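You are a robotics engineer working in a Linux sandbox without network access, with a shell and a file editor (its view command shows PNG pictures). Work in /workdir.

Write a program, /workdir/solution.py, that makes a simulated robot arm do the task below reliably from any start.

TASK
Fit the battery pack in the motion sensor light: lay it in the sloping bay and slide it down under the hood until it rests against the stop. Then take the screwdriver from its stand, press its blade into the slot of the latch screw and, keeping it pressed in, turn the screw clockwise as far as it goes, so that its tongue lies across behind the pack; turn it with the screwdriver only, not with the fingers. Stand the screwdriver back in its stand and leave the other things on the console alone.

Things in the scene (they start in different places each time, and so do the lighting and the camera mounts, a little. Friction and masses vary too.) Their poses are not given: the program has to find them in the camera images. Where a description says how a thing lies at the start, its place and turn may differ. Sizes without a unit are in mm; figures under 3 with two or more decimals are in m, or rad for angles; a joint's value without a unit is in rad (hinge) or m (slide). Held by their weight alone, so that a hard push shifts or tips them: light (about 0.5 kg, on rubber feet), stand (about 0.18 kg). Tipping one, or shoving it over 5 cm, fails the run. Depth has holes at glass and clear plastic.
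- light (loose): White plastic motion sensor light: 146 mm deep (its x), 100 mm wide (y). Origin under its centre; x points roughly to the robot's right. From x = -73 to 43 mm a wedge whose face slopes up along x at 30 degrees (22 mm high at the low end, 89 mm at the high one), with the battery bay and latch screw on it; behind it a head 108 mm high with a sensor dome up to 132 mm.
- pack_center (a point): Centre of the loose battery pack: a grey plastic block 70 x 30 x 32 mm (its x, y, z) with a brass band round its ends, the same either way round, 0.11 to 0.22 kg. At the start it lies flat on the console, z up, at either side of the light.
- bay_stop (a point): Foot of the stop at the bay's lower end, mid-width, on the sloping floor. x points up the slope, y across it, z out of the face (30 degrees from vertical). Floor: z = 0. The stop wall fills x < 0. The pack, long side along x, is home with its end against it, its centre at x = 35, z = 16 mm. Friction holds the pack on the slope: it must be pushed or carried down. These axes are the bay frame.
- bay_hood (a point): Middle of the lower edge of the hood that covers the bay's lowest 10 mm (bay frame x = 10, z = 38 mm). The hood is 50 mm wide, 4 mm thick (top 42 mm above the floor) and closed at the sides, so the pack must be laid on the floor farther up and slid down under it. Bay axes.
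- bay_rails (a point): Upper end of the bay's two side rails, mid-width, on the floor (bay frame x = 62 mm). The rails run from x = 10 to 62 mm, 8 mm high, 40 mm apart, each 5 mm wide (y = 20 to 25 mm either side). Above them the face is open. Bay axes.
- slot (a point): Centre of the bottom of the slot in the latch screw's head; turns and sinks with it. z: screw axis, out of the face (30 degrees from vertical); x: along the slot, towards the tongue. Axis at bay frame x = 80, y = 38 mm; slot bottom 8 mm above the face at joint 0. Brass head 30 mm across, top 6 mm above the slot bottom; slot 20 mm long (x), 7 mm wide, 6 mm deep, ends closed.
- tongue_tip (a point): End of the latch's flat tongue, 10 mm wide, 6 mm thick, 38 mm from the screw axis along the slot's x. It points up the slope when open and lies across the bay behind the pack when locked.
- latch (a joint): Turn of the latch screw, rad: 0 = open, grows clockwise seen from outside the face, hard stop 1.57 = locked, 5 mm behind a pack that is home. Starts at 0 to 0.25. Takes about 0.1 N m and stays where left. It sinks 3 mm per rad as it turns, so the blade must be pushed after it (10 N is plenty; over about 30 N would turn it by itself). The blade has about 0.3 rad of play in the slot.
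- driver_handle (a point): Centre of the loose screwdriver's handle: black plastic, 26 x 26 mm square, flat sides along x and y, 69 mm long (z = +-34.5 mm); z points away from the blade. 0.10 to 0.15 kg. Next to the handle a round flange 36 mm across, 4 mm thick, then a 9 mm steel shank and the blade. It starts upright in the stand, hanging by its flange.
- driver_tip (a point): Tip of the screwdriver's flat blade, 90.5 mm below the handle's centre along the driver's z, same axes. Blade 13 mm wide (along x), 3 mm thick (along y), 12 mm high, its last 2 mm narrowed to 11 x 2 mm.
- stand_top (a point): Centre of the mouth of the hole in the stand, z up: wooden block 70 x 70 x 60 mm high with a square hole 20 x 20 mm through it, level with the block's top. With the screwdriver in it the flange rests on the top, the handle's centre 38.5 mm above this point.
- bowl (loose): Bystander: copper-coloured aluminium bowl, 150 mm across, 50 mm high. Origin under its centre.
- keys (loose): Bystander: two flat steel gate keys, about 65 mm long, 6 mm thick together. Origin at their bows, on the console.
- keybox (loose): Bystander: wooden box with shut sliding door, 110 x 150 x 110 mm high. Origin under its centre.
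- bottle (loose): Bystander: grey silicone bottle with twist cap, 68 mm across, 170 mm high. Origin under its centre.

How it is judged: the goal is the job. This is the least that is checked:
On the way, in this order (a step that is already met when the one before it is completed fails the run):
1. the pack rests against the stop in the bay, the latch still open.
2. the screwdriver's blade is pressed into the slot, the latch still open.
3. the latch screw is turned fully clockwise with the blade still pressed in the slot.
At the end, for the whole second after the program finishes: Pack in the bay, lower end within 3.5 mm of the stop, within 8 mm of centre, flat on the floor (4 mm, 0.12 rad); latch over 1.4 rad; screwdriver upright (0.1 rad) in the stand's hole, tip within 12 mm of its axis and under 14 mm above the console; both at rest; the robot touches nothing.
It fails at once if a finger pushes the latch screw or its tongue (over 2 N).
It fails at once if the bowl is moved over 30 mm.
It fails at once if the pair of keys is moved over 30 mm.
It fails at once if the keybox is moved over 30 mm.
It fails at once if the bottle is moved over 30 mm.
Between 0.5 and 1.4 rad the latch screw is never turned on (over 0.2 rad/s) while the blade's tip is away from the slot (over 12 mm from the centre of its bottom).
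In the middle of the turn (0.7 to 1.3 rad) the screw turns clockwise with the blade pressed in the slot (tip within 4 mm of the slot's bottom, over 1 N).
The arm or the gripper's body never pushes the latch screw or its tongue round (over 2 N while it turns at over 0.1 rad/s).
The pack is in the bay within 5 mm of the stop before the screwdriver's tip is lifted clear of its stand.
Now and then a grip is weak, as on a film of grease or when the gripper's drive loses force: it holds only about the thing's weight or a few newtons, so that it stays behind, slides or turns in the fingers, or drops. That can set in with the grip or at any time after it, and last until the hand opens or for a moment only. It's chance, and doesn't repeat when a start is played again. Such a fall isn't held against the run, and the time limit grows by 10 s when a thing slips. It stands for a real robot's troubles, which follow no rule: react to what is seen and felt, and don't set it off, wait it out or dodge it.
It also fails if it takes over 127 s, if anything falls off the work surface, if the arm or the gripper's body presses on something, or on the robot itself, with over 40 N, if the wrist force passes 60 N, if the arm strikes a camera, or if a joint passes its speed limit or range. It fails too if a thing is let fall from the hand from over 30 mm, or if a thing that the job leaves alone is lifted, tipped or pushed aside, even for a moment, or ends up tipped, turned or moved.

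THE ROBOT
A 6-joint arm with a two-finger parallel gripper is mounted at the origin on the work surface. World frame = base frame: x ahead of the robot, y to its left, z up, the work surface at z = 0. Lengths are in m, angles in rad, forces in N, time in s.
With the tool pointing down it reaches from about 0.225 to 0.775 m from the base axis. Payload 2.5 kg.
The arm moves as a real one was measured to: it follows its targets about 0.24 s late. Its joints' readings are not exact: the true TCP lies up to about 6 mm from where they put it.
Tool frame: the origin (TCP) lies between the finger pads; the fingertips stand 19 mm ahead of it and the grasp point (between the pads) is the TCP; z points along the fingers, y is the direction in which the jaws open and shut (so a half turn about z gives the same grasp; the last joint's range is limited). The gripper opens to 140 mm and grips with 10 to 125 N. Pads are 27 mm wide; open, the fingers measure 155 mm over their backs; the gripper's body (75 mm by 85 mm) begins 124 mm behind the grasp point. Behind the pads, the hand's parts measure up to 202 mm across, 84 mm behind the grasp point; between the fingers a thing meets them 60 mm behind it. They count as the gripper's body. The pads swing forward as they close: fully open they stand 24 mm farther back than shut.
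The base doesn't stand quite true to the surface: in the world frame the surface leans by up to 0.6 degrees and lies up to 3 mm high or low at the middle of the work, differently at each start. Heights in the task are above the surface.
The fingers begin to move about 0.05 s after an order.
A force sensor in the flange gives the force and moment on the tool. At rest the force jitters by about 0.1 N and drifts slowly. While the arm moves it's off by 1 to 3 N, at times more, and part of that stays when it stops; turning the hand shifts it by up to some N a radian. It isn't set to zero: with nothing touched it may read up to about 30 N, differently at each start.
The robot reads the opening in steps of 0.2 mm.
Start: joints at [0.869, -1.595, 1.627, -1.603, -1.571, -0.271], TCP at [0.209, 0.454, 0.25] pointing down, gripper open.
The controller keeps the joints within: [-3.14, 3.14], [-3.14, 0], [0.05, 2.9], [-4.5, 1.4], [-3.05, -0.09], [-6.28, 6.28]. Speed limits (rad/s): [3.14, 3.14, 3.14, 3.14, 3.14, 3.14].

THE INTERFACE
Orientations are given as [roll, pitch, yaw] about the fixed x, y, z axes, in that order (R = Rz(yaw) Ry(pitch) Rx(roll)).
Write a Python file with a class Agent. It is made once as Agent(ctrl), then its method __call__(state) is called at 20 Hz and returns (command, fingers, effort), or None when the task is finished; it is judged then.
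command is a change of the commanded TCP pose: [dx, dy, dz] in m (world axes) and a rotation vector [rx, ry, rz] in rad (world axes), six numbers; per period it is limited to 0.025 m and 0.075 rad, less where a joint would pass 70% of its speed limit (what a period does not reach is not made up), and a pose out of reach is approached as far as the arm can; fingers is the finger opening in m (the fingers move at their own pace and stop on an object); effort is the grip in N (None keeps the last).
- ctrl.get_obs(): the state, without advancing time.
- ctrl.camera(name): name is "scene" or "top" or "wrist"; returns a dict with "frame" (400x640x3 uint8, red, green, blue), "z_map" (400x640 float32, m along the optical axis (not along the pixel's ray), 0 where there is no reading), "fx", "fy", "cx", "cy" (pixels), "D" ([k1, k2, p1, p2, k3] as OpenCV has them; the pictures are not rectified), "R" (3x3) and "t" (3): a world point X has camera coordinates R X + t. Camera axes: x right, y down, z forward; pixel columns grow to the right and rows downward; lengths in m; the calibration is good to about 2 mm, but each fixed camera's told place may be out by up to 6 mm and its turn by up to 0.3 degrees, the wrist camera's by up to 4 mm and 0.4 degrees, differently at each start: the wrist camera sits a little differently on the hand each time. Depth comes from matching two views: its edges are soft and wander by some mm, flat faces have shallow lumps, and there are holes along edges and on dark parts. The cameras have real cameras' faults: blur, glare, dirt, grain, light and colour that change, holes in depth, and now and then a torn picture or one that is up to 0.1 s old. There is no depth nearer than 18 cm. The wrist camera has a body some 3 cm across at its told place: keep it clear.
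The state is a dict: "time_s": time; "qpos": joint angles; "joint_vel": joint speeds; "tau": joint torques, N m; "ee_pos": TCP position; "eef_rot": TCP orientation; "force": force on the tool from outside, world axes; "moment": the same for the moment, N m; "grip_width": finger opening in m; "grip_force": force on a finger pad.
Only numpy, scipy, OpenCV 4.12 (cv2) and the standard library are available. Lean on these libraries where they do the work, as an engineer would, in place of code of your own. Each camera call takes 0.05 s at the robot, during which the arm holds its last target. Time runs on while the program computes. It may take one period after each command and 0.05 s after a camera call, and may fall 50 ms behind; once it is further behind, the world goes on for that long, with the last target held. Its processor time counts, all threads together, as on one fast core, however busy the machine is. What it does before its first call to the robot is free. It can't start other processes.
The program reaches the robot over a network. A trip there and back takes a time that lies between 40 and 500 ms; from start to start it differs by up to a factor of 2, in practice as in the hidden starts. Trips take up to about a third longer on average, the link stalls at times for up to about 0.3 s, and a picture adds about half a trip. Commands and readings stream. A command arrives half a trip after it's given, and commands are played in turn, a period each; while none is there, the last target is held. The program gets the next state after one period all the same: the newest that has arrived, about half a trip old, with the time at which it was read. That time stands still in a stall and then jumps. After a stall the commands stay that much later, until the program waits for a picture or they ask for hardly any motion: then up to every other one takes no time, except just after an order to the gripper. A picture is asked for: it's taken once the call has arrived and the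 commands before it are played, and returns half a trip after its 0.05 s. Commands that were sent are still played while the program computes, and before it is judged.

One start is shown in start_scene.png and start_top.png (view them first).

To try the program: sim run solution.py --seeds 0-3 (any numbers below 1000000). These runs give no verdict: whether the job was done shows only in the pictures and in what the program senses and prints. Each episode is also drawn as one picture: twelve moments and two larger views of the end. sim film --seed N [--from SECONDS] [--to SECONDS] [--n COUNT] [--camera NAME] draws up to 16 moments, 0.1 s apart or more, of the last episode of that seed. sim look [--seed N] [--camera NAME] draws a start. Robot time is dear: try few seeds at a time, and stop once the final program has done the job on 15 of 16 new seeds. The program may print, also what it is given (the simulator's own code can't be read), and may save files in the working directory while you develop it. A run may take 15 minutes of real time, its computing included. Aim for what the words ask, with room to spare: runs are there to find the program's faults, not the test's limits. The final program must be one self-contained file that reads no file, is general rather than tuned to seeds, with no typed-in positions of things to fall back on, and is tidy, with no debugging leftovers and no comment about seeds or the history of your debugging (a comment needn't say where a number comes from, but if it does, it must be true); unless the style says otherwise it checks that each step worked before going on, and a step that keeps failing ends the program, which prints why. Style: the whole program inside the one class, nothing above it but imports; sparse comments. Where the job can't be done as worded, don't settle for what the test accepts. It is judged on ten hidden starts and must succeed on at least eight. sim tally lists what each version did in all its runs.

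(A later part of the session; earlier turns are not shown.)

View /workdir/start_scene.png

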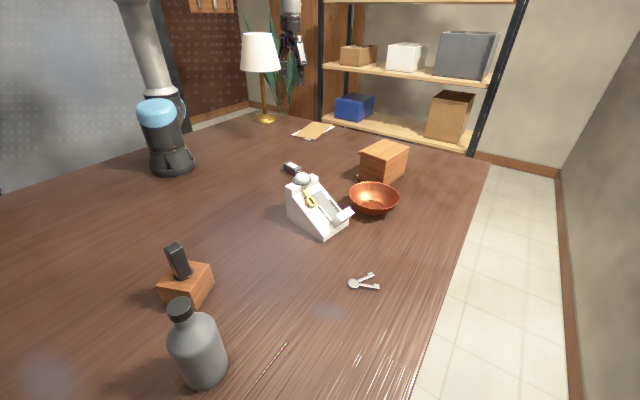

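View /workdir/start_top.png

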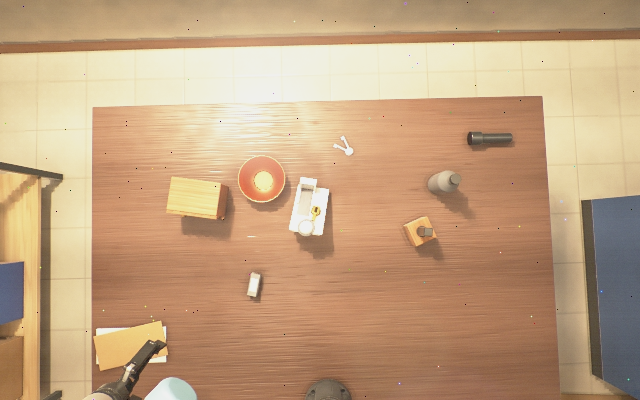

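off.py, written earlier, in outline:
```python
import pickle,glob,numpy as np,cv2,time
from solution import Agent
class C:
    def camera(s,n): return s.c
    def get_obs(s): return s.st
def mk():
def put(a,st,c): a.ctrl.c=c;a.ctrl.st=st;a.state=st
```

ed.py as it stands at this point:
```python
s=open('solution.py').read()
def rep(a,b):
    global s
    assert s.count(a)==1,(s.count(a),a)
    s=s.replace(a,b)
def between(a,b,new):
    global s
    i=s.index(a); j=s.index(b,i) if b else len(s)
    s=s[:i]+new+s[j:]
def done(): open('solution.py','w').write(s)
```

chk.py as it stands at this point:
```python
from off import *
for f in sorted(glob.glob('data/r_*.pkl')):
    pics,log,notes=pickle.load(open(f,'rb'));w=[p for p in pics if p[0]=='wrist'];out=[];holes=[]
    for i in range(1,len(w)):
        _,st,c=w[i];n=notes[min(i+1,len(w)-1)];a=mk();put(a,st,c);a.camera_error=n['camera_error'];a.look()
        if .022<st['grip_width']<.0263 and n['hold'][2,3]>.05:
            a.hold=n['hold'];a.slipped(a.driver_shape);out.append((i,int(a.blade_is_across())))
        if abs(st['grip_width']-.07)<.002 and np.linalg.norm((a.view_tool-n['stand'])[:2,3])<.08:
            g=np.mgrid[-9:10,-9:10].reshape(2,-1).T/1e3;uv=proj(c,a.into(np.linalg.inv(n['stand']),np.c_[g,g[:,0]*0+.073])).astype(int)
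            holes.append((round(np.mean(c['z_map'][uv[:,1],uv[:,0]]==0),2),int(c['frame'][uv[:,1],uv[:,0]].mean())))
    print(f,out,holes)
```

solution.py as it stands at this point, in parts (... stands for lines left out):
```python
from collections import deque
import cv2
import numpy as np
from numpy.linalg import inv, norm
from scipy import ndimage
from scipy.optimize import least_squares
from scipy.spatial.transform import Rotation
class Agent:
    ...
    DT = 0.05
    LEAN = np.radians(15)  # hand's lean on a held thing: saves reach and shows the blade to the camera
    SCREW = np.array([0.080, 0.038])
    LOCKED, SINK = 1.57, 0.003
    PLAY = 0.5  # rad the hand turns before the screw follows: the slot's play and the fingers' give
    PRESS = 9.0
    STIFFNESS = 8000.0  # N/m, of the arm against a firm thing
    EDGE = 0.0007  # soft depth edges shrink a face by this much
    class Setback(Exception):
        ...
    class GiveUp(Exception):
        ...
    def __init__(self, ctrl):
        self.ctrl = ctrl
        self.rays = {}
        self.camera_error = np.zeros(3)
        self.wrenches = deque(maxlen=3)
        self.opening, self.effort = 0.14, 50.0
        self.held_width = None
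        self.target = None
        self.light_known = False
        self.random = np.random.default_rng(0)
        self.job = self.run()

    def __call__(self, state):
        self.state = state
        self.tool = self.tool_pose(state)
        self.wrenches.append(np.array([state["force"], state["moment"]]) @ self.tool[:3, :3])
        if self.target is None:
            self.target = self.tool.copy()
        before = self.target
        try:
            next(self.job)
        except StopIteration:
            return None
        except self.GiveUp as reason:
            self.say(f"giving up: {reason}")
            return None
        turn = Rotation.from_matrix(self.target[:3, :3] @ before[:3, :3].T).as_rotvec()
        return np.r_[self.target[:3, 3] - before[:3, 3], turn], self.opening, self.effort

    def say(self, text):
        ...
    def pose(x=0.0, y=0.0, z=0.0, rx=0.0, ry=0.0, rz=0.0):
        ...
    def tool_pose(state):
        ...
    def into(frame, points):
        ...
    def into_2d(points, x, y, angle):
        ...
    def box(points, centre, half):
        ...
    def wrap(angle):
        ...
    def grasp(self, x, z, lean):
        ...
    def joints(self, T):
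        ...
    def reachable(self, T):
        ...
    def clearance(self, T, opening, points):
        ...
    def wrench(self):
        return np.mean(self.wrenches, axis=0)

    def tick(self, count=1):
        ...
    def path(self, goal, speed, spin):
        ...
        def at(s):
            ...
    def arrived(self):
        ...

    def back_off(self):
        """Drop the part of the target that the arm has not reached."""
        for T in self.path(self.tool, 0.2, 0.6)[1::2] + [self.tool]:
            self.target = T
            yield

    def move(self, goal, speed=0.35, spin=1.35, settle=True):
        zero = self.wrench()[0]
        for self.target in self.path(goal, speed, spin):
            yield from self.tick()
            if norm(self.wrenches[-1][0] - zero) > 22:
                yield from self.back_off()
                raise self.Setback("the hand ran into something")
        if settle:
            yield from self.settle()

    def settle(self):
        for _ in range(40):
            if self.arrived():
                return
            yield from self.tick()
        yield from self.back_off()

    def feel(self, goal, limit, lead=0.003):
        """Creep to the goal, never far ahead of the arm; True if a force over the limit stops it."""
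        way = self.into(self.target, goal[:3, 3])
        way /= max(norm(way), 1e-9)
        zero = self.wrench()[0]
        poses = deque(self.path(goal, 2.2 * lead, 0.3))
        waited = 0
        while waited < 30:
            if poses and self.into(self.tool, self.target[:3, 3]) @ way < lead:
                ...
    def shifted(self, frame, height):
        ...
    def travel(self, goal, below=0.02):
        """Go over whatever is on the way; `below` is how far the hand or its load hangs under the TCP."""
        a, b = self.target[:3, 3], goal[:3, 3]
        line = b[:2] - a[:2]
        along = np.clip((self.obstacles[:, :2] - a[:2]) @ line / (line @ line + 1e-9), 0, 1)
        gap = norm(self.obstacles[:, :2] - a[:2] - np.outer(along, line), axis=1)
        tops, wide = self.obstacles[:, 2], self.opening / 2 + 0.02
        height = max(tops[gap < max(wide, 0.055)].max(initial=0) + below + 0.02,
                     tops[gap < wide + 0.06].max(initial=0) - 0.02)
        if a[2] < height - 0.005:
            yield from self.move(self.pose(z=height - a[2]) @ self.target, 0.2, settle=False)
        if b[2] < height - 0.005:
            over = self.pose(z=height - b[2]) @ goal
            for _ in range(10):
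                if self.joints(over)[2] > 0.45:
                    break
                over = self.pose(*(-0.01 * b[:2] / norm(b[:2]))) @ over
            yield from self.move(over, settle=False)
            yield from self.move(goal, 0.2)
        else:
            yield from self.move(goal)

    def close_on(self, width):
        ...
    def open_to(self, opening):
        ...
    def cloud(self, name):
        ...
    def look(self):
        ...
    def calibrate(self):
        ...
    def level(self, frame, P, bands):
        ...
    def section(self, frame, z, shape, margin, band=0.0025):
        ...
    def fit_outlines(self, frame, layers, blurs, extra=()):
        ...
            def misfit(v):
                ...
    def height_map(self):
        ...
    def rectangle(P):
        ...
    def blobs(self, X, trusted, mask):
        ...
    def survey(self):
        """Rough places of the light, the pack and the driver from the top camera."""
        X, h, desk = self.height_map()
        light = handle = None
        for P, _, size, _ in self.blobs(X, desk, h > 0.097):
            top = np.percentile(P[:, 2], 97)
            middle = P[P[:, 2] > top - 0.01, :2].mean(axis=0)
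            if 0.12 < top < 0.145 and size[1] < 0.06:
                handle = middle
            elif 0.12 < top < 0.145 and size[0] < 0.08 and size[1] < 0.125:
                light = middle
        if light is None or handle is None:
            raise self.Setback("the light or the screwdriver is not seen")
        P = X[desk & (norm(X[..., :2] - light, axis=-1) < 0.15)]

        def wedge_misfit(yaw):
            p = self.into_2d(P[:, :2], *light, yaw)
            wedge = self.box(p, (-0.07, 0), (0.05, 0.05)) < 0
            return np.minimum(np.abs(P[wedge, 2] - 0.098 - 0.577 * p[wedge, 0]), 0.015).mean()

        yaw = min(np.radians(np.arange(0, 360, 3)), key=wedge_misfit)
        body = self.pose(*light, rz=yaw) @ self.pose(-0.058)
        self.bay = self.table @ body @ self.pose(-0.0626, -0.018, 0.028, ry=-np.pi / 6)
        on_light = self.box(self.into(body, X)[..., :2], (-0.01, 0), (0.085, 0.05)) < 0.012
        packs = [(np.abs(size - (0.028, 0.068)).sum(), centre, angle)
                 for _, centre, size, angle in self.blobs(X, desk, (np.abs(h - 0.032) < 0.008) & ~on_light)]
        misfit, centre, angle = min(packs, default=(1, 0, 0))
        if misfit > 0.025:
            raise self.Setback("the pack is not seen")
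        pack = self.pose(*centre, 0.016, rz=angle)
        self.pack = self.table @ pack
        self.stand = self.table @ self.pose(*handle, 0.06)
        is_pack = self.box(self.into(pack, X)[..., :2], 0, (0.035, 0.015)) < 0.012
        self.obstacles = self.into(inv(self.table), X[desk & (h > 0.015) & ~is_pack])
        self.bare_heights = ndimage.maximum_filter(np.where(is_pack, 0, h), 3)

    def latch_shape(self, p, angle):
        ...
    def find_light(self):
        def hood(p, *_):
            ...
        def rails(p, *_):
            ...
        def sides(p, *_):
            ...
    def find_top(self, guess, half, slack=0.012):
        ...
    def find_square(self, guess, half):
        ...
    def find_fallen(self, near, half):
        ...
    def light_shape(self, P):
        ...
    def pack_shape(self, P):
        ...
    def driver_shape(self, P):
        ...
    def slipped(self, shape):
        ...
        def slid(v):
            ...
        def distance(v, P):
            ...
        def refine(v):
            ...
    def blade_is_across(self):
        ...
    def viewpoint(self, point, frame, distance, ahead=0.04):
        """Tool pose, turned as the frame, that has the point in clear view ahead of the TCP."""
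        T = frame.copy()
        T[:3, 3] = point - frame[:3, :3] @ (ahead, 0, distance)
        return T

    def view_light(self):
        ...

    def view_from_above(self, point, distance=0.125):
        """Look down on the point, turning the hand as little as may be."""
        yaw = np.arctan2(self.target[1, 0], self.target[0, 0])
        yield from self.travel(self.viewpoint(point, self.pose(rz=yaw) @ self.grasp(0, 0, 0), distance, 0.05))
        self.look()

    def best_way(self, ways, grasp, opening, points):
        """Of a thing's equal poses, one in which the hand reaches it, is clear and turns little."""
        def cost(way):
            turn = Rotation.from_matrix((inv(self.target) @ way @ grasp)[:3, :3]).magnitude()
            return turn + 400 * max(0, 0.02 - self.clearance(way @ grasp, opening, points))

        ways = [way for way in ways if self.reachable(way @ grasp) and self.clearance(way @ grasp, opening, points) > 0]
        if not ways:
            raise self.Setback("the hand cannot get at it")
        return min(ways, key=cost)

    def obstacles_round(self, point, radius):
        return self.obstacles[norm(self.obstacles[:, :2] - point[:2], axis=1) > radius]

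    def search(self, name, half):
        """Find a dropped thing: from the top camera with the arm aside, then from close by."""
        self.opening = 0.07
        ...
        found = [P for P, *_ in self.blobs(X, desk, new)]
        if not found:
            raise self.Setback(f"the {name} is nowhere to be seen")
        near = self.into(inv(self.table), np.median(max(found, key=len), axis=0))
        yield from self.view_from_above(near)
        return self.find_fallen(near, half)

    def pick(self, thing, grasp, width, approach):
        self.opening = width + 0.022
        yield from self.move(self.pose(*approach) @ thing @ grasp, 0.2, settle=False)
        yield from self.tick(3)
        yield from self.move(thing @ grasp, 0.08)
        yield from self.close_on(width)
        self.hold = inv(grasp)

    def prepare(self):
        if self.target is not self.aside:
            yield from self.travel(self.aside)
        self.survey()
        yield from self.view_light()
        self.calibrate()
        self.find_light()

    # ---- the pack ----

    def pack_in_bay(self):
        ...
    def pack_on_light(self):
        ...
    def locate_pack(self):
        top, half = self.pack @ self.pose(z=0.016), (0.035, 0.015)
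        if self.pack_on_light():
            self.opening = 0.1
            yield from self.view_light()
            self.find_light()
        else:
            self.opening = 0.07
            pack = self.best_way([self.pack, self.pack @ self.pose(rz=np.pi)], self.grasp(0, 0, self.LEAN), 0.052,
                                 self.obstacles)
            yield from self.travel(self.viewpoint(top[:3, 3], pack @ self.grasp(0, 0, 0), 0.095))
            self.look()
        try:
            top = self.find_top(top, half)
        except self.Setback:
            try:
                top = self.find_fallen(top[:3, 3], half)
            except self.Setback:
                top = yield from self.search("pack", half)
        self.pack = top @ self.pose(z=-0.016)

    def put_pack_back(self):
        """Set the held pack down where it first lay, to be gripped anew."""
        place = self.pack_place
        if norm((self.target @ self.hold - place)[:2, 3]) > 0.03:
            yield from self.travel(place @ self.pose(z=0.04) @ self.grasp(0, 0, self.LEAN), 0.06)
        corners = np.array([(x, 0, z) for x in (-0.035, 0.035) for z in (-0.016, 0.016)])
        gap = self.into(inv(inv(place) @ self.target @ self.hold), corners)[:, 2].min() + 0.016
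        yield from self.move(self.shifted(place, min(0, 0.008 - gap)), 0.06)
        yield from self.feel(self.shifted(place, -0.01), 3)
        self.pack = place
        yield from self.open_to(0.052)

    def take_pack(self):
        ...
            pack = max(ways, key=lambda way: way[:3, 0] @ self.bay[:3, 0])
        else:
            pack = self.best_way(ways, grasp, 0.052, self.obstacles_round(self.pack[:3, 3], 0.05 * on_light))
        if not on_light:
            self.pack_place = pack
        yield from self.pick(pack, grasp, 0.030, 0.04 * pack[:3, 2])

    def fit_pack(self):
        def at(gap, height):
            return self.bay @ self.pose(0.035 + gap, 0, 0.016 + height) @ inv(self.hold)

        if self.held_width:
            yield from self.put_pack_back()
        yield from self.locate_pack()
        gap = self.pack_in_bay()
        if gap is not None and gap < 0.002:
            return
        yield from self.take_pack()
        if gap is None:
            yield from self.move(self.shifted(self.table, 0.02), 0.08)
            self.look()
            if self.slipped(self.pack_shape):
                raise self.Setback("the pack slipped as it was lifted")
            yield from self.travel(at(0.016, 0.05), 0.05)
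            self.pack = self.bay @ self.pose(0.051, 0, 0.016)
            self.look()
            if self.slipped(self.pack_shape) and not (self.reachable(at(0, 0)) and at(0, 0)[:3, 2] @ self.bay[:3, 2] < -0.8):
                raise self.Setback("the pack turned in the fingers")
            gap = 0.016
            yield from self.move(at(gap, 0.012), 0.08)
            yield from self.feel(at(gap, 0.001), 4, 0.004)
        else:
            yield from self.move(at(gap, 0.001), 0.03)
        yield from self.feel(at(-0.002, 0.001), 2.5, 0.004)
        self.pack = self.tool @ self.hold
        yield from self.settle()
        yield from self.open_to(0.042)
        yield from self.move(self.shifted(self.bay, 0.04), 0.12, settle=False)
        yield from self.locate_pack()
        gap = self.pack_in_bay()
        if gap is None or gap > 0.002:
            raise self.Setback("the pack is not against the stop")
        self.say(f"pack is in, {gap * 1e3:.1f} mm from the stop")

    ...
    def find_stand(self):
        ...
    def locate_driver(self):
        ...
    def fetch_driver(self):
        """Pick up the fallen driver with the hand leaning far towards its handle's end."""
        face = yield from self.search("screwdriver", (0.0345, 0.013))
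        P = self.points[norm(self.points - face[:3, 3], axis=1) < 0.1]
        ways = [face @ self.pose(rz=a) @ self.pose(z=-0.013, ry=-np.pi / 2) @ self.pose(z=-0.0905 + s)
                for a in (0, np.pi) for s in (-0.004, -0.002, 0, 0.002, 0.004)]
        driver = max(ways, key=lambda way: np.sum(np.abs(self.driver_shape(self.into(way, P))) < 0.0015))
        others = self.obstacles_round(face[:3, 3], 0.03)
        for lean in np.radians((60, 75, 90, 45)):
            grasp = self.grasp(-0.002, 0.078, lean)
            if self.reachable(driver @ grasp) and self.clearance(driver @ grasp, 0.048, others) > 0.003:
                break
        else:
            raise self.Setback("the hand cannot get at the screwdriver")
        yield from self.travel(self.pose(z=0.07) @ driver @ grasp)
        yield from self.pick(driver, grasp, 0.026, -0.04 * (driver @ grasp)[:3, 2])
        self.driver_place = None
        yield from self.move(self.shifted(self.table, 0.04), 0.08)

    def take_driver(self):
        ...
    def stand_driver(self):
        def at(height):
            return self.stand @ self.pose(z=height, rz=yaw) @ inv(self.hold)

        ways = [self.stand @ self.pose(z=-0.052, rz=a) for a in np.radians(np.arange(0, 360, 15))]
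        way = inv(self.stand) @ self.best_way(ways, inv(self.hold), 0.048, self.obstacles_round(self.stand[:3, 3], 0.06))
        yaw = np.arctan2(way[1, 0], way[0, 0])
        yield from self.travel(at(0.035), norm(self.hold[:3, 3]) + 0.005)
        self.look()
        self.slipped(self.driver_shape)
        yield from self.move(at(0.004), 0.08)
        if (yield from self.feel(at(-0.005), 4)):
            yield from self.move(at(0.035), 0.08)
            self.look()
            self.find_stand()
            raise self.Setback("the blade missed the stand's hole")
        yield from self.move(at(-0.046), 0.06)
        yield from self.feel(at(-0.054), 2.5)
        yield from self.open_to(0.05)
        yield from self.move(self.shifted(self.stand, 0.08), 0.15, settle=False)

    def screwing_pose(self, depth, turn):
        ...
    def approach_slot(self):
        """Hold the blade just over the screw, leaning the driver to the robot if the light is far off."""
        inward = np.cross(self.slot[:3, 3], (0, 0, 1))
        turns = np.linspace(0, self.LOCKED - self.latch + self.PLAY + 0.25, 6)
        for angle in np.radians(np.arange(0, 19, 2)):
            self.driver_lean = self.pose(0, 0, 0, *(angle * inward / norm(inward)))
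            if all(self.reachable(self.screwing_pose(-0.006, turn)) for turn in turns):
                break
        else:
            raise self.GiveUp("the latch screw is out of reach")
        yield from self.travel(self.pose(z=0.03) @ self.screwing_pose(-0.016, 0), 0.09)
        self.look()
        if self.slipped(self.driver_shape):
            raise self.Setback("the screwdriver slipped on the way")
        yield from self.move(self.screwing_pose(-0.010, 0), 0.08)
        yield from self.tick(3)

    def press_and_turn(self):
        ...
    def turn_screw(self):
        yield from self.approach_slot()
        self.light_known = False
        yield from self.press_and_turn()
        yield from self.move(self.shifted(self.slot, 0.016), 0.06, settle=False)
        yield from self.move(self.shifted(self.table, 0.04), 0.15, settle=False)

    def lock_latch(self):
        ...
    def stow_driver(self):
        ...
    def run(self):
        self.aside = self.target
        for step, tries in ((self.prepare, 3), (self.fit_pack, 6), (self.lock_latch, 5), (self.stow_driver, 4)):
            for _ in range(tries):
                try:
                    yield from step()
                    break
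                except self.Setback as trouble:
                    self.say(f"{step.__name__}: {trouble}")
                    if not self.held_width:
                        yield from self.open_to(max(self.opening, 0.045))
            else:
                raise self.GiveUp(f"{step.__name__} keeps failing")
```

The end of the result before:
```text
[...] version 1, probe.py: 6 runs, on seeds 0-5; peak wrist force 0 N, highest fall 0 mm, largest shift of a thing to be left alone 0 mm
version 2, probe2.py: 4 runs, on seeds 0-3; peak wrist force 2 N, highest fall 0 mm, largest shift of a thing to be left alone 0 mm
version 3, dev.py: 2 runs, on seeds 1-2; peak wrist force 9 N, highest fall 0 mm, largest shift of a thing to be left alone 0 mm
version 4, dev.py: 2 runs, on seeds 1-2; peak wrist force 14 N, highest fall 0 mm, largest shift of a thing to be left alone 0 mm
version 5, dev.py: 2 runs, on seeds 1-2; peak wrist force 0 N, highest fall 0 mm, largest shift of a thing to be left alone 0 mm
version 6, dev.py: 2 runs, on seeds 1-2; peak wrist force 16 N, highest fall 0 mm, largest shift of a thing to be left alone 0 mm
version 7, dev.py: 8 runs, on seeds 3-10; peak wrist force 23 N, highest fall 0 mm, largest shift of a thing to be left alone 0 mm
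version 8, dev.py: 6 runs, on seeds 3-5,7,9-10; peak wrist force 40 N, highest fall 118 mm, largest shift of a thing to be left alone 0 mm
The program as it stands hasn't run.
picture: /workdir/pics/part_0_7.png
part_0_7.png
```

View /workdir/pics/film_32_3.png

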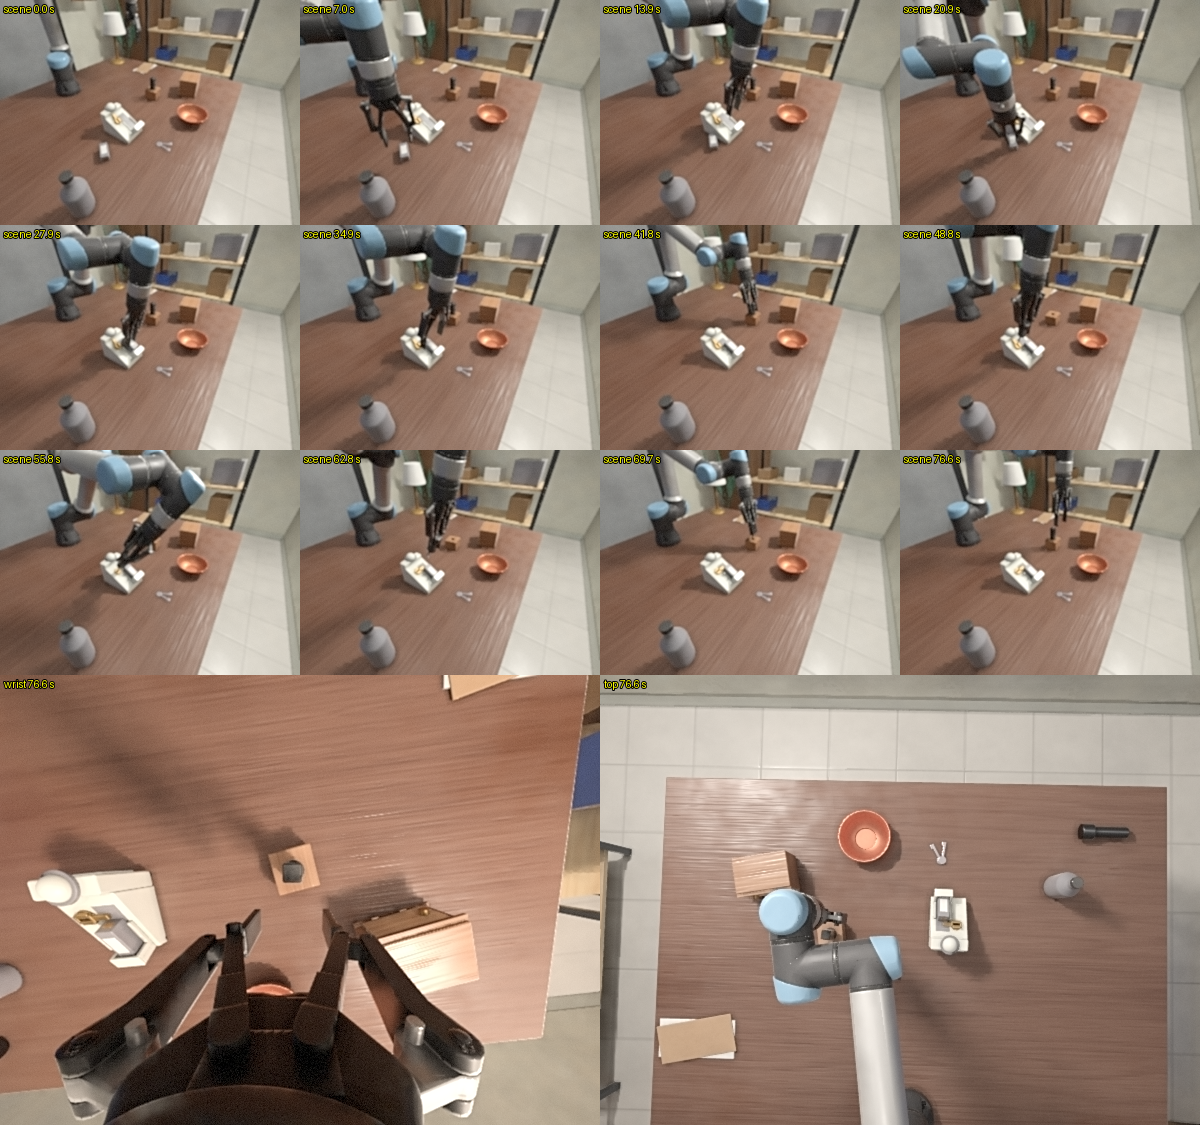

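```bash
cd /workdir; cat > probe3.py <<'E'
import pickle
class Agent:
    def __init__(s, ctrl): s.c=ctrl
    def __call__(s, st):
        c=s.c.camera('top'); w=s.c.camera('wrist')
        pickle.dump({'st':st,'top':c,'wrist':w},open('/workdir/data/t_%d.pkl'%int(abs(c['t'][0])*1e7),'wb'))
E
sim run probe3.py --seeds 100-129 | tail -1
cat > lay.py <<'E'
from off import *
for f in sorted(glob.glob('data/t_*.pkl')):
    d=pickle.load(open(f,'rb'));a=mk();put(a,d['st'],d['top'])
    try: a.survey()
    except a.Setback as e: print(f,e);continue
    put(a,d['st'],d['wrist']);a.look();a.calibrate()
    g=a.grasp(-.002,-.0005,a.LEAN)
    pc=[a.clearance(a.pack@a.pose(rz=r)@g,.052,a.obstacles)*1e3 for r in(0,np.pi)]
    g=a.grasp(-.007,.0635,a.LEAN);a.hold=np.linalg.inv(g);o=a.obstacles_round(a.stand[:3,3],.06)
    sc=[a.clearance(a.stand@a.pose(z=-.052,rz=r)@g,.048,o)*1e3 for r in np.arange(8)*np.pi/4]
    a.slot=a.bay@a.pose(.08,.038,.008);inw=np.cross(a.slot[:3,3],(0,0,1));L=[]
    for a.blade_turn in(0,np.pi/2):
        for an in range(0,25,2):
            a.driver_lean=a.pose(0,0,0,*(np.radians(an)*inw/np.linalg.norm(inw)))
            if all(a.reachable(a.screwing_pose(-.006,t)) for t in np.linspace(0,2.32,6)):break
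        L.append(an)
    print(f[7:-4],'bay',a.bay[:2,3],'yaw %.2f'%a.wrap(np.arctan2(a.bay[1,0],a.bay[0,0])-np.pi),'pack',a.pack[:2,3],np.round(pc),'stand',a.stand[:2,3],round(min(sc)),'lean',L,'cal',a.camera_error*1e3)
print()
for f in sorted(glob.glob('data/r_*.pkl')):
    pics,log,notes=pickle.load(open(f,'rb'));q=np.array([l[0]['qpos'] for l in log])
    F=np.array([l[0]['force']@Agent.tool_pose(l[0])[:3,:3] for l in log]);W=np.array([l[0]['force'] for l in log])
    print(f,q.min(0),q.max(0),np.ptp(F[:200],axis=0),np.ptp(W[:200],axis=0),np.ptp(F,axis=0))
E
python3 lay.py
```

```text
30 run
102341 bay [0.69 0.06] yaw -0.42 pack [0.41 0.36] [146. 164.] stand [ 0.51 -0.24] 86 lean [8, 0] cal [ 0.68  2.71 -0.05]
106826 bay [ 0.71 -0.03] yaw -0.31 pack [ 0.41 -0.22] [176. 135.] stand [0.35 0.27] 57 lean [14, 0] cal [-0.4   0.09 -1.1 ]
128066 bay [ 0.68 -0.13] yaw -0.05 pack [ 0.44 -0.22] [38. 53.] stand [0.38 0.38] 56 lean [8, 4] cal [ 2.5   3.04 -2.  ]
13679 bay [ 0.63 -0.07] yaw -0.42 pack [0.44 0.22] [101. 147.] stand [ 0.52 -0.25] 56 lean [0, 0] cal [-1.83 -0.32 -0.49]
139361 bay [ 0.52 -0.12] yaw -0.06 pack [0.58 0.19] [30. 71.] stand [ 0.39 -0.27] 38 lean [0, 0] cal [-0.81  1.17  0.34]
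170090 bay [0.6  0.08] yaw -0.20 pack [ 0.58 -0.35] [-1.  1.] stand [0.54 0.29] 63 lean [0, 0] cal [2.08 0.15 2.84]
180352 bay [0.6  0.03] yaw 0.26 pack [0.51 0.19] [84. 88.] stand [ 0.41 -0.32] 159 lean [0, 0] cal [-0.56 -0.61  0.47]
214147 bay [ 0.7  -0.06] yaw -0.27 pack [0.56 0.15] [105.  80.] stand [ 0.4 -0.3] 59 lean [12, 2] cal [1.09 4.41 0.23]
235638 bay [0.67 0.  ] yaw -0.00 pack [ 0.52 -0.38] [69. 77.] stand [0.4  0.18] 148 lean [6, 0] cal [-1.71  0.98 -1.1 ]
237437 bay [0.64 0.01] yaw 0.16 pack [0.52 0.35] [83. 40.] stand [ 0.41 -0.34] 54 lean [0, 0] cal [-1.85  2.39  0.57]
278930 bay [0.57 0.03] yaw 0.15 pack [ 0.37 -0.26] [139. 137.] stand [0.39 0.27] 60 lean [0, 0] cal [2.05 0.31 4.14]
29424 bay [ 0.62 -0.04] yaw 0.05 pack [ 0.49 -0.33] [ 86. 114.] stand [0.42 0.26] 150 lean [0, 0] cal [0.38 1.36 1.26]
295530 bay [ 0.7  -0.05] yaw -0.10 pack [ 0.51 -0.34] [88. 65.] stand [0.56 0.32] 37 lean [12, 4] cal [ 0.69  4.03 -0.  ]
329467 bay [ 0.68 -0.11] yaw -0.10 pack [0.5  0.38] [27. 42.] stand [ 0.47 -0.16] 17 lean [8, 2] cal [-1.94  0.58 -1.8 ]
34227 bay [ 0.59 -0.08] yaw 0.21 pack [0.55 0.27] [14. 13.] stand [ 0.39 -0.2 ] 33 lean [0, 0] cal [-0.86 -0.83  1.08]
345036 bay [ 0.59 -0.03] yaw 0.26 pack [ 0.49 -0.26] [61. 33.] stand [0.44 0.2 ] 120 lean [0, 0] cal [ 3.5  -1.7   0.92]
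346313 bay [ 0.71 -0.01] yaw -0.20 pack [ 0.52 -0.18] [78. 76.] stand [0.58 0.31] 86 lean [12, 2] cal [1.99 0.91 2.79]
367313 bay [0.71 0.06] yaw 0.11 pack [0.54 0.37] [40. 85.] stand [ 0.51 -0.18] 110 lean [12, 6] cal [-2.02  0.82  2.36]
372979 bay [ 0.67 -0.03] yaw -0.10 pack [0.57 0.29] [-8.  0.] stand [ 0.45 -0.22] 101 lean [6, 0] cal [ 0.49  0.85 -1.35]
373026 bay [ 0.7 -0. ] yaw -0.26 pack [0.57 0.37] [21. 55.] stand [ 0.52 -0.14] 58 lean [10, 0] cal [-0.89  1.07  2.02]
379260 bay [ 0.68 -0.16] yaw -0.36 pack [ 0.56 -0.36] [60. 61.] stand [0.39 0.17] 222 lean [12, 2] cal [ 0.32  1.9  -0.09]
393047 bay [ 0.59 -0.02] yaw 0.00 pack [ 0.35 -0.27] [160. 153.] stand [0.44 0.27] 55 lean [0, 0] cal [3.47 1.27 0.41]
408655 bay [ 0.66 -0.1 ] yaw -0.36 pack [0.53 0.16] [82. 68.] stand [ 0.49 -0.32] 52 lean [6, 0] cal [-4.    1.63 -1.35]
40935 bay [ 0.68 -0.05] yaw 0.05 pack [0.56 0.14] [66. 88.] stand [ 0.49 -0.38] 60 lean [6, 4] cal [-0.81  0.58  2.22]
45380 bay [ 0.66 -0.04] yaw -0.21 pack [ 0.42 -0.23] [125. 118.] stand [0.37 0.32] 60 lean [4, 0] cal [-2.26  0.15  2.31]
507214 bay [ 0.61 -0.09] yaw 0.16 pack [ 0.62 -0.33] [50. -1.] stand [0.56 0.29] 54 lean [0, 0] cal [-1.35 -1.04  1.62]
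51214 bay [ 0.69 -0.06] yaw -0.42 pack [0.46 0.3 ] [ 80. 137.] stand [ 0.4  -0.22] 57 lean [10, 0] cal [-2.52  0.3  -0.04]
561578 bay [ 0.67 -0.04] yaw -0.31 pack [ 0.46 -0.35] [82. 87.] stand [0.43 0.25] 54 lean [6, 0] cal [ 0.62 -0.79  1.52]
78193 bay [0.68 0.  ] yaw -0.16 pack [0.35 0.36] [108. 181.] stand [ 0.53 -0.21] 81 lean [8, 0] cal [ 3.03  2.75 -0.13]
92613 bay [ 0.64 -0.11] yaw -0.01 pack [ 0.83 -0.53] [-4. -2.] stand [ 0.49 -0.29] 63 lean [0, 0] cal [ 1.12 -1.44  0.3 ]

data/r_1097.pkl [-0.69 -1.82  0.32 -2.52 -2.12 -3.69] [ 0.87 -0.5   2.36 -0.46 -0.97 -0.27] [11.41  9.49  6.75] [8.7  4.17 6.95] [15.91 17.25 23.47]
data/r_1335.pkl [-0.78 -1.72  0.36 -2.46 -1.79 -3.72] [ 0.87 -0.63  2.14 -0.67 -1.43 -0.27] [17.36 12.2  13.05] [ 7.21  7.07 13.08] [18.86 19.8  23.24]
data/r_1712.pkl [-0.62 -1.7   0.68 -2.53 -1.95 -3.45] [ 0.87 -0.74  2.03 -0.9  -1.52  5.3 ] [4.24 5.47 6.75] [5.33 4.43 6.74] [ 8.42 12.48 24.  ]
data/r_1793.pkl [-1.06 -1.75  0.85 -2.16 -1.83 -5.03] [ 0.87 -0.99  2.14 -0.9  -1.32 -0.27] [16.75 11.4   6.95] [15.91  9.67  9.33] [22.86 15.73 24.86]
data/r_1803.pkl [-0.92 -1.98  0.51 -2.75 -2.61 -3.78] [ 0.87 -0.69  2.44 -0.81 -1.27 -0.27] [ 8.67 16.92  7.6 ] [ 7.2  11.47  7.35] [21.95 25.87 19.93]
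data/r_1824.pkl [-0.56 -1.72  0.38 -2.29 -1.84 -4.58] [ 0.87 -0.73  2.14 -0.84 -1.37  3.81] [8.48 7.38 3.97] [10.68 12.31  4.76] [13.58 13.26 43.76]
data/r_2996.pkl [-0.92 -1.63  0.47 -2.36 -1.94 -4.69] [ 0.87 -0.68  1.92 -0.88 -1.32 -0.27] [10.62 16.2   6.57] [10.41  8.04  6.19] [25.55 18.16 25.35]
data/r_3275.pkl [-0.75 -1.64  0.29 -2.41 -1.98 -3.97] [ 0.87 -0.64  2.08 -0.89 -1.39 -0.27] [ 7.52 10.9   6.1 ] [ 9.33 16.53  6.37] [10.23 11.18 21.64]
data/r_427.pkl [-0.74 -1.64  0.39 -2.41 -1.76 -3.99] [ 0.87 -0.66  2.   -0.78 -1.36 -0.27] [9.14 4.68 7.7 ] [6.82 6.3  7.56] [10.65  9.55 18.63]
data/r_559.pkl [-0.67 -1.62  0.34 -2.28 -1.83 -4.24] [ 0.87 -0.66  1.85 -0.8  -1.34 -0.27] [8.38 9.13 9.32] [11.99  8.71  7.94] [21.16 14.34 24.23]
```

```bash
cd /workdir; cat > v8.py <<'E'
from off import *
im=[]
for k in(170090,372979,507214,92613,34227,329467):
    d=pickle.load(open('data/t_%d.pkl'%k,'rb'));im.append(cv2.resize(d['top']['frame'][100:330,150:540,::-1],None,fx=2,fy=2,interpolation=cv2.INTER_CUBIC))
cv2.imwrite('a.png',np.vstack([np.hstack(im[i:i+2]) for i in(0,2,4)]))
E
python3 v8.py
```

View /workdir/a.png

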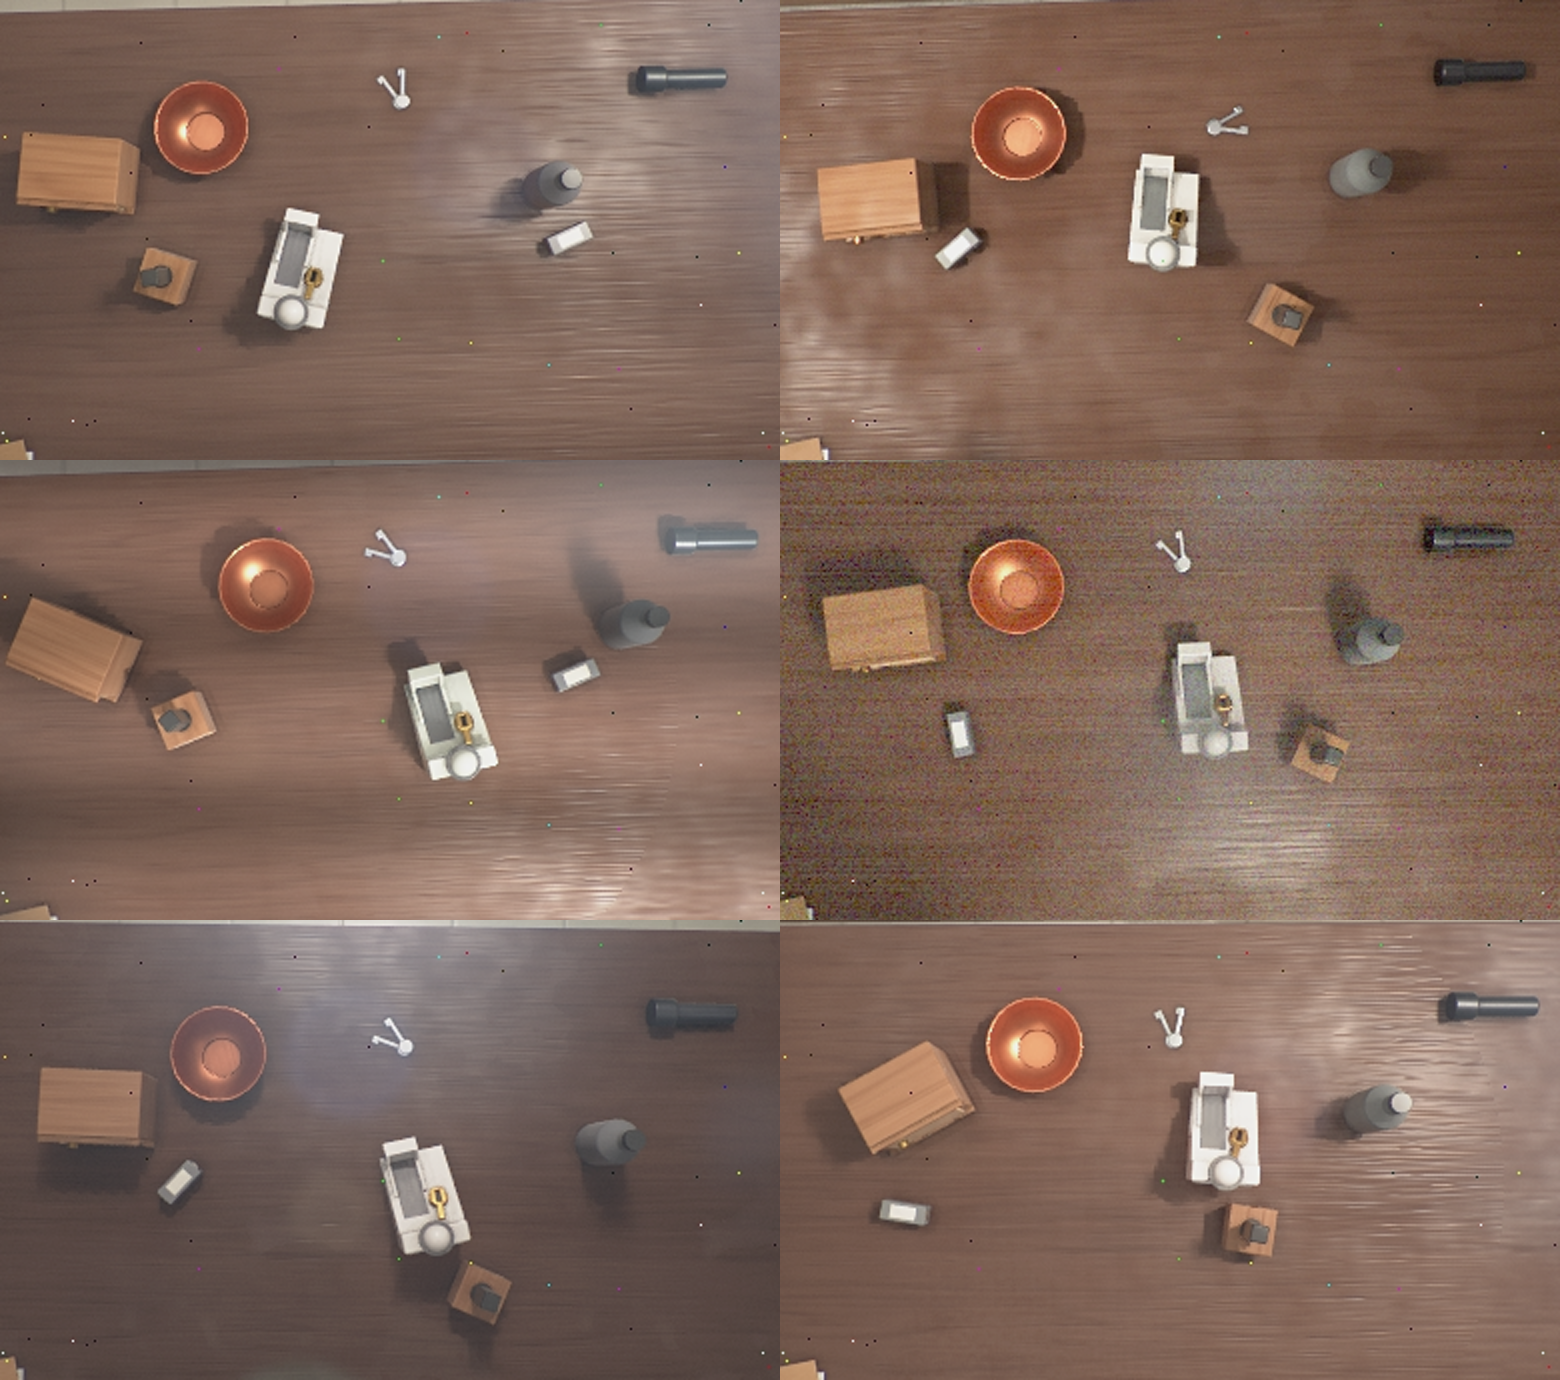

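```bash
cd /workdir; python3 - <<'E'
from ed import *
# motion
rep("self.wrenches = deque(maxlen=3)","self.wrenches = deque(maxlen=10)")
rep("        before = self.target\n","        self.sent = self.target\n")
rep("""@ before[:3, :3].T).as_rotvec()
        return np.r_[self.target[:3, 3] - before[:3, 3], turn]""","""@ self.sent[:3, :3].T).as_rotvec()
        return np.r_[self.target[:3, 3] - self.sent[:3, 3], turn]""")
rep("return np.mean(self.wrenches, axis=0)","return np.mean(list(self.wrenches)[-3:], axis=0)")
between("    def move(self","    def feel(",'''    def move(self, goal, speed=0.35, spin=1.35, settle=True):
        way = goal[:3, 3] - self.target[:3, 3]
        way /= max(norm(way), 1e-9)
        poses = self.path(goal, speed, spin)
        for i in range(len(poses) + 36 * settle):
            if i >= len(poses) and self.arrived():
                return
            self.target = poses[min(i, len(poses) - 1)]
            yield from self.tick()
            if (self.wrenches[0][0] - self.wrenches[-1][0]) @ (way @ self.tool[:3, :3]) > 16:
                yield from self.back_off()
                raise self.Setback("the hand ran into something")
        if settle:
            # The controller has cut a command short: count from where the arm really is.
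            self.sent = self.target = self.tool
            for self.target in self.path(goal, 0.1, 0.5) + [goal] * 12:
                yield from self.tick()
            if not self.arrived():
                raise self.Setback("the arm does not reach its target")

''')
rep("""        yield from self.back_off()
        return True

    def shifted""","""        yield from self.back_off()
        return bool(poses)

    def within_reach(self, T):
        \"\"\"The pose, drawn towards the base as far as the elbow needs.\"\"\"
        for _ in range(20):
            if self.joints(T)[2] > 0.4:
                break
            T = self.pose(*(-0.005 * T[:2, 3] / norm(T[:2, 3]))) @ T
        return T

    def shifted""")
between("            yield from self.move(self.pose(z=height - a[2])","            yield from self.move(goal, 0.2)","""            yield from self.move(self.within_reach(self.pose(z=height - a[2]) @ self.target), 0.2, settle=False)
        if b[2] < height - 0.005:
            yield from self.move(self.within_reach(self.pose(z=height - b[2]) @ goal), settle=False)
""")
rep("yield from self.travel(self.pose(z=0.03) @ self.screwing_pose(-0.016, 0), 0.09)","yield from self.travel(self.within_reach(self.pose(z=0.03) @ self.screwing_pose(-0.016, 0)), 0.09)")
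rep("""        yield from self.move(self.shifted(self.slot, 0.016), 0.06, settle=False)
        yield from self.move(self.shifted(self.table, 0.04), 0.15, settle=False)
""","""        yield from self.move(self.shifted(self.slot, 0.012), 0.05, settle=False)
        yield from self.move(self.within_reach(self.shifted(self.table, 0.045)), 0.15, settle=False)
""")
rep("        yield from self.settle()\n        yield from self.open_to(0.042)","        yield from self.tick(6)\n        yield from self.open_to(0.042)")
rep("""                    if not self.held_width:
""","""                    if self.target[2, 3] < self.tool[2, 3]:
                        yield from self.back_off()
                    if not self.held_width:
""")
# survey
rep("""< 0.008) & ~on_light)]
""","""< 0.008) & ~on_light)
                 if norm(centre) < 0.8]
""")
rep("        self.pack = self.table @ pack\n","        self.pack, self.pack_place = self.table @ pack, None\n")
# viewpoints and grasp choice
rep("""        T[:3, 3] = point - frame[:3, :3] @ (ahead, 0, distance)
        return T
""","""        for extra in np.arange(0, 0.13, 0.02):
            T[:3, 3] = point - frame[:3, :3] @ (ahead, 0, distance + extra)
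            if self.clearance(T, self.opening, self.obstacles) > 0.015:
                break
        return self.within_reach(T)
""")
between("    def best_way(","    def obstacles_round",'''    def room(self, T, opening, points):
        """The hand's clearance at T and on its way down to it; none if T is out of reach."""
        if not self.reachable(T):
            return 0.0
        return min(self.clearance(self.pose(z=z) @ T, opening, points) for z in (0, 0.03, 0.06, 0.1))

    def best_way(self, ways, grasp, opening, points):
        """Of a thing's equal poses, one in which the hand is clear and turns little."""
        rooms = np.array([self.room(way @ grasp, opening, points) for way in ways])
        if rooms.max() < 0.003:
            raise self.Setback("the hand cannot get at it")
        turns = Rotation.from_matrix((inv(self.target) @ ways @ grasp)[:, :3, :3]).magnitude()
        return ways[np.argmin(turns + 400 * np.maximum(0, 0.025 - rooms))]

''')
between("    def pick(","    def prepare",'''    def pick(self, thing, grasp, width, approach):
        self.opening = width + 0.022
        start = self.pose(*approach) @ thing @ grasp
        if min(self.clearance(T, self.opening, self.obstacles) for T in self.path(start, 0.5, 3)[::3]) < 0.012:
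            yield from self.travel(start)
        else:
            yield from self.move(start, 0.2, settle=False)
            yield from self.tick(3)
        yield from self.move(thing @ grasp, 0.08)
        self.hold = self.planned_hold = inv(grasp)
        yield from self.close_on(width)

''')
between("            pack = self.best_way([self.pack, self.pack @","            yield from self.travel(self.viewpoint(top","""            pack = max(self.pack, self.pack @ self.pose(rz=np.pi), key=lambda T: T[:3, 0] @ self.target[:3, 0])
""")
rep("""        self.pack = top @ self.pose(z=-0.016)
""","""        pack = top @ self.pose(z=-0.016)
        if self.pack_place is None:
            # Bring the top camera's map into line with the wrist camera's.
            self.obstacles += np.clip((pack - self.pack)[:3, 3], -0.015, 0.015)
            self.pack_place = pack
        self.pack = pack
""")
between("    def put_pack_back","    def fit_pack",'''    def set_pack_down(self):
        place = self.pack_place
        if norm((self.target @ self.hold - place)[:2, 3]) > 0.03:
            yield from self.travel(place @ self.pose(z=0.04) @ inv(self.planned_hold), 0.06)
        corners = (np.indices((2, 2, 2)).reshape(3, -1).T - 0.5) * (0.07, 0.03, 0.032)
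        gap = self.into(inv(self.target @ self.hold) @ place, corners)[:, 2].min() + 0.016
        yield from self.move(self.shifted(place, min(0, 0.006 - gap)), 0.08)
        yield from self.feel(self.shifted(place, -0.01), 3)
        self.pack = place
        yield from self.open_to(self.held_width + 0.022)

    def pack_grasp(self, depth=0.0165):
        """Fingertips this far under the pack's top: as deep as the bay's rails let them go."""
        return self.grasp(-0.002, 0.016 - depth, self.LEAN)

    def pack_room(self, pack):
        return max(self.room(pack @ self.pose(rz=a) @ self.pack_grasp(), 0.052, self.obstacles) for a in (0, np.pi))

    def free_pack(self):
        """Move a pack that lies hard by something to an open spot, gripping it as there is room."""
        grasps = [(self.pose(rz=k * np.pi / 2) @ self.grasp(-0.009 * np.tan(lean), -0.002, lean), 0.03 + 0.04 * (k % 2))
                  for lean in np.radians((15, 30, 45)) for k in range(4)]
        rooms = [min(0.025, self.room(self.pack @ g, width + 0.022, self.obstacles)) for g, width in grasps]
        if max(rooms) < 0.003:
            raise self.Setback("there is no room to grip the pack")
        grasp, width = grasps[np.argmax(rooms)]
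        inward = np.arctan2(-self.pack[1, 3], -self.pack[0, 3])
        for spot in (self.pose(r * np.cos(inward + a), r * np.sin(inward + a)) @ self.pack
                     for r in (0.05, 0.09, 0.13, 0.18) for a in (0, 0.7, -0.7, 1.4, -1.4)):
            if (norm(self.obstacles[:, :2] - spot[:2, 3], axis=1).min() > 0.06 and self.pack_room(spot) > 0.03
                    and self.room(spot @ grasp, width + 0.022, self.obstacles) > 0.015):
                break
        else:
            raise self.Setback("there is no open spot for the pack")
        self.say("moving the pack clear of its neighbour")
        yield from self.pick(self.pack, grasp, width, (0, 0, 0.04))
        self.pack_place = spot
        yield from self.set_pack_down()

    def take_pack(self):
        on_light = self.pack_on_light()
        near_latch = on_light and self.into(self.bay, self.pack[:3, 3])[0] > 0.045
        grasp = self.pack_grasp(0.011) if near_latch else self.pack_grasp()
        ways = [self.pack, self.pack @ self.pose(rz=np.pi)]
        if self.pack_in_bay() is not None:
            pack = max(ways, key=lambda way: way[:3, 0] @ self.bay[:3, 0])
        else:
            pack = self.best_way(ways, grasp, 0.052, self.obstacles_round(self.pack[:3, 3], 0.05 * on_light))
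        if not on_light:
            self.pack_place = pack
        yield from self.pick(pack, grasp, 0.030, 0.04 * pack[:3, 2])

    def lift_pack_to_bay(self):
        """Carry the held pack to just over the bay's floor, clear of the hood."""
        yield from self.move(self.shifted(self.table, 0.02), 0.08)
        self.look()
        if self.slipped(self.pack_shape):
            raise self.Setback("the pack slipped as it was lifted")
        yield from self.travel(self.bay_pose(0.016, 0.05), 0.05)
        self.pack = self.bay @ self.pose(0.051, 0, 0.016)
        self.look()
        self.slipped(self.pack_shape)
        home = self.bay_pose(0, 0)
        fingertips = self.into(self.bay, home[:3, 3] + 0.019 * home[:3, 2])
        if not (self.reachable(home) and home[:3, 2] @ self.bay[:3, 2] < -0.85 and 0.026 < fingertips[0] < 0.045):
            raise self.Setback("the pack turned in the fingers")
        yield from self.move(self.bay_pose(0.016, 0.018), 0.08)
        if (yield from self.feel(self.bay_pose(0.016, 0.001), 4, 0.004)):
            if self.into(self.bay, (self.target @ self.hold)[:3, 3])[2] > 0.021:
                yield from self.open_to(0.045)
                raise self.Setback("the pack came down on something")

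    def bay_pose(self, gap, height):
        """Tool pose with the held pack this far from the stop and over the floor."""
        return self.bay @ self.pose(0.035 + gap, 0, 0.016 + height) @ inv(self.hold)

''')
between("    def fit_pack(self):","        self.pack = self.tool @ self.hold",'''    def fit_pack(self):
        if self.held_width:
            yield from self.set_pack_down()
        yield from self.locate_pack()
        if not self.pack_on_light() and self.pack_room(self.pack) < 0.012:
            yield from self.free_pack()
            yield from self.locate_pack()
        gap = self.pack_in_bay()
        if gap is not None and gap < 0.002:
            return
        yield from self.take_pack()
        yield from self.lift_pack_to_bay() if gap is None else self.move(self.bay_pose(gap, 0.001), 0.03)
        yield from self.feel(self.bay_pose(-0.002, 0.001), 2.5, 0.004)
''')
rep("yield from self.move(at(-0.046), 0.06)","yield from self.move(at(-0.045), 0.06)")
rep("        self.driver_place = None\n","")
done()
E
cat > lay2.py <<'E'
from off import *
for f in sorted(glob.glob('data/t_*.pkl')):
    d=pickle.load(open(f,'rb'));a=mk();put(a,d['st'],d['top']);a.survey();t=time.time();r=a.pack_room(a.pack)
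    if r<.03 or '92613' in f:
        grasps = [(a.pose(rz=k * np.pi / 2) @ a.grasp(-0.009 * np.tan(lean), -0.002, lean), 0.03 + 0.04 * (k % 2)) for lean in np.radians((15, 30, 45)) for k in range(4)]
        print(f,a.pack[:2,3],round(r*1e3),[round(1e3*a.room(a.pack@g,w+.022,a.obstacles)) for g,w in grasps],time.time()-t,len(a.obstacles))
E
python3 lay2.py; cat > probe4.py <<'E'
E
grep -n "settle()" solution.py
```

```text
data/t_170090.pkl [ 0.58 -0.35] 1 [-1, 53, 1, -11, 3, 52, 8, -44, 7, 51, 0, -32] 0.03156399726867676 6275
data/t_34227.pkl [0.55 0.27] 14 [14, 66, 13, 27, 23, 65, 14, -1, 31, 63, 18, -23] 0.08945131301879883 6614
data/t_372979.pkl [0.57 0.29] 0 [-8, 45, 0, 12, -3, 44, 10, -10, -1, 43, 18, 0] 0.10367894172668457 6310
data/t_92613.pkl [0.53 0.26] 106 [56, 42, 105, 43, 18, 42, 104, 49, -18, 41, 103, 55] 0.09915685653686523 6572
```

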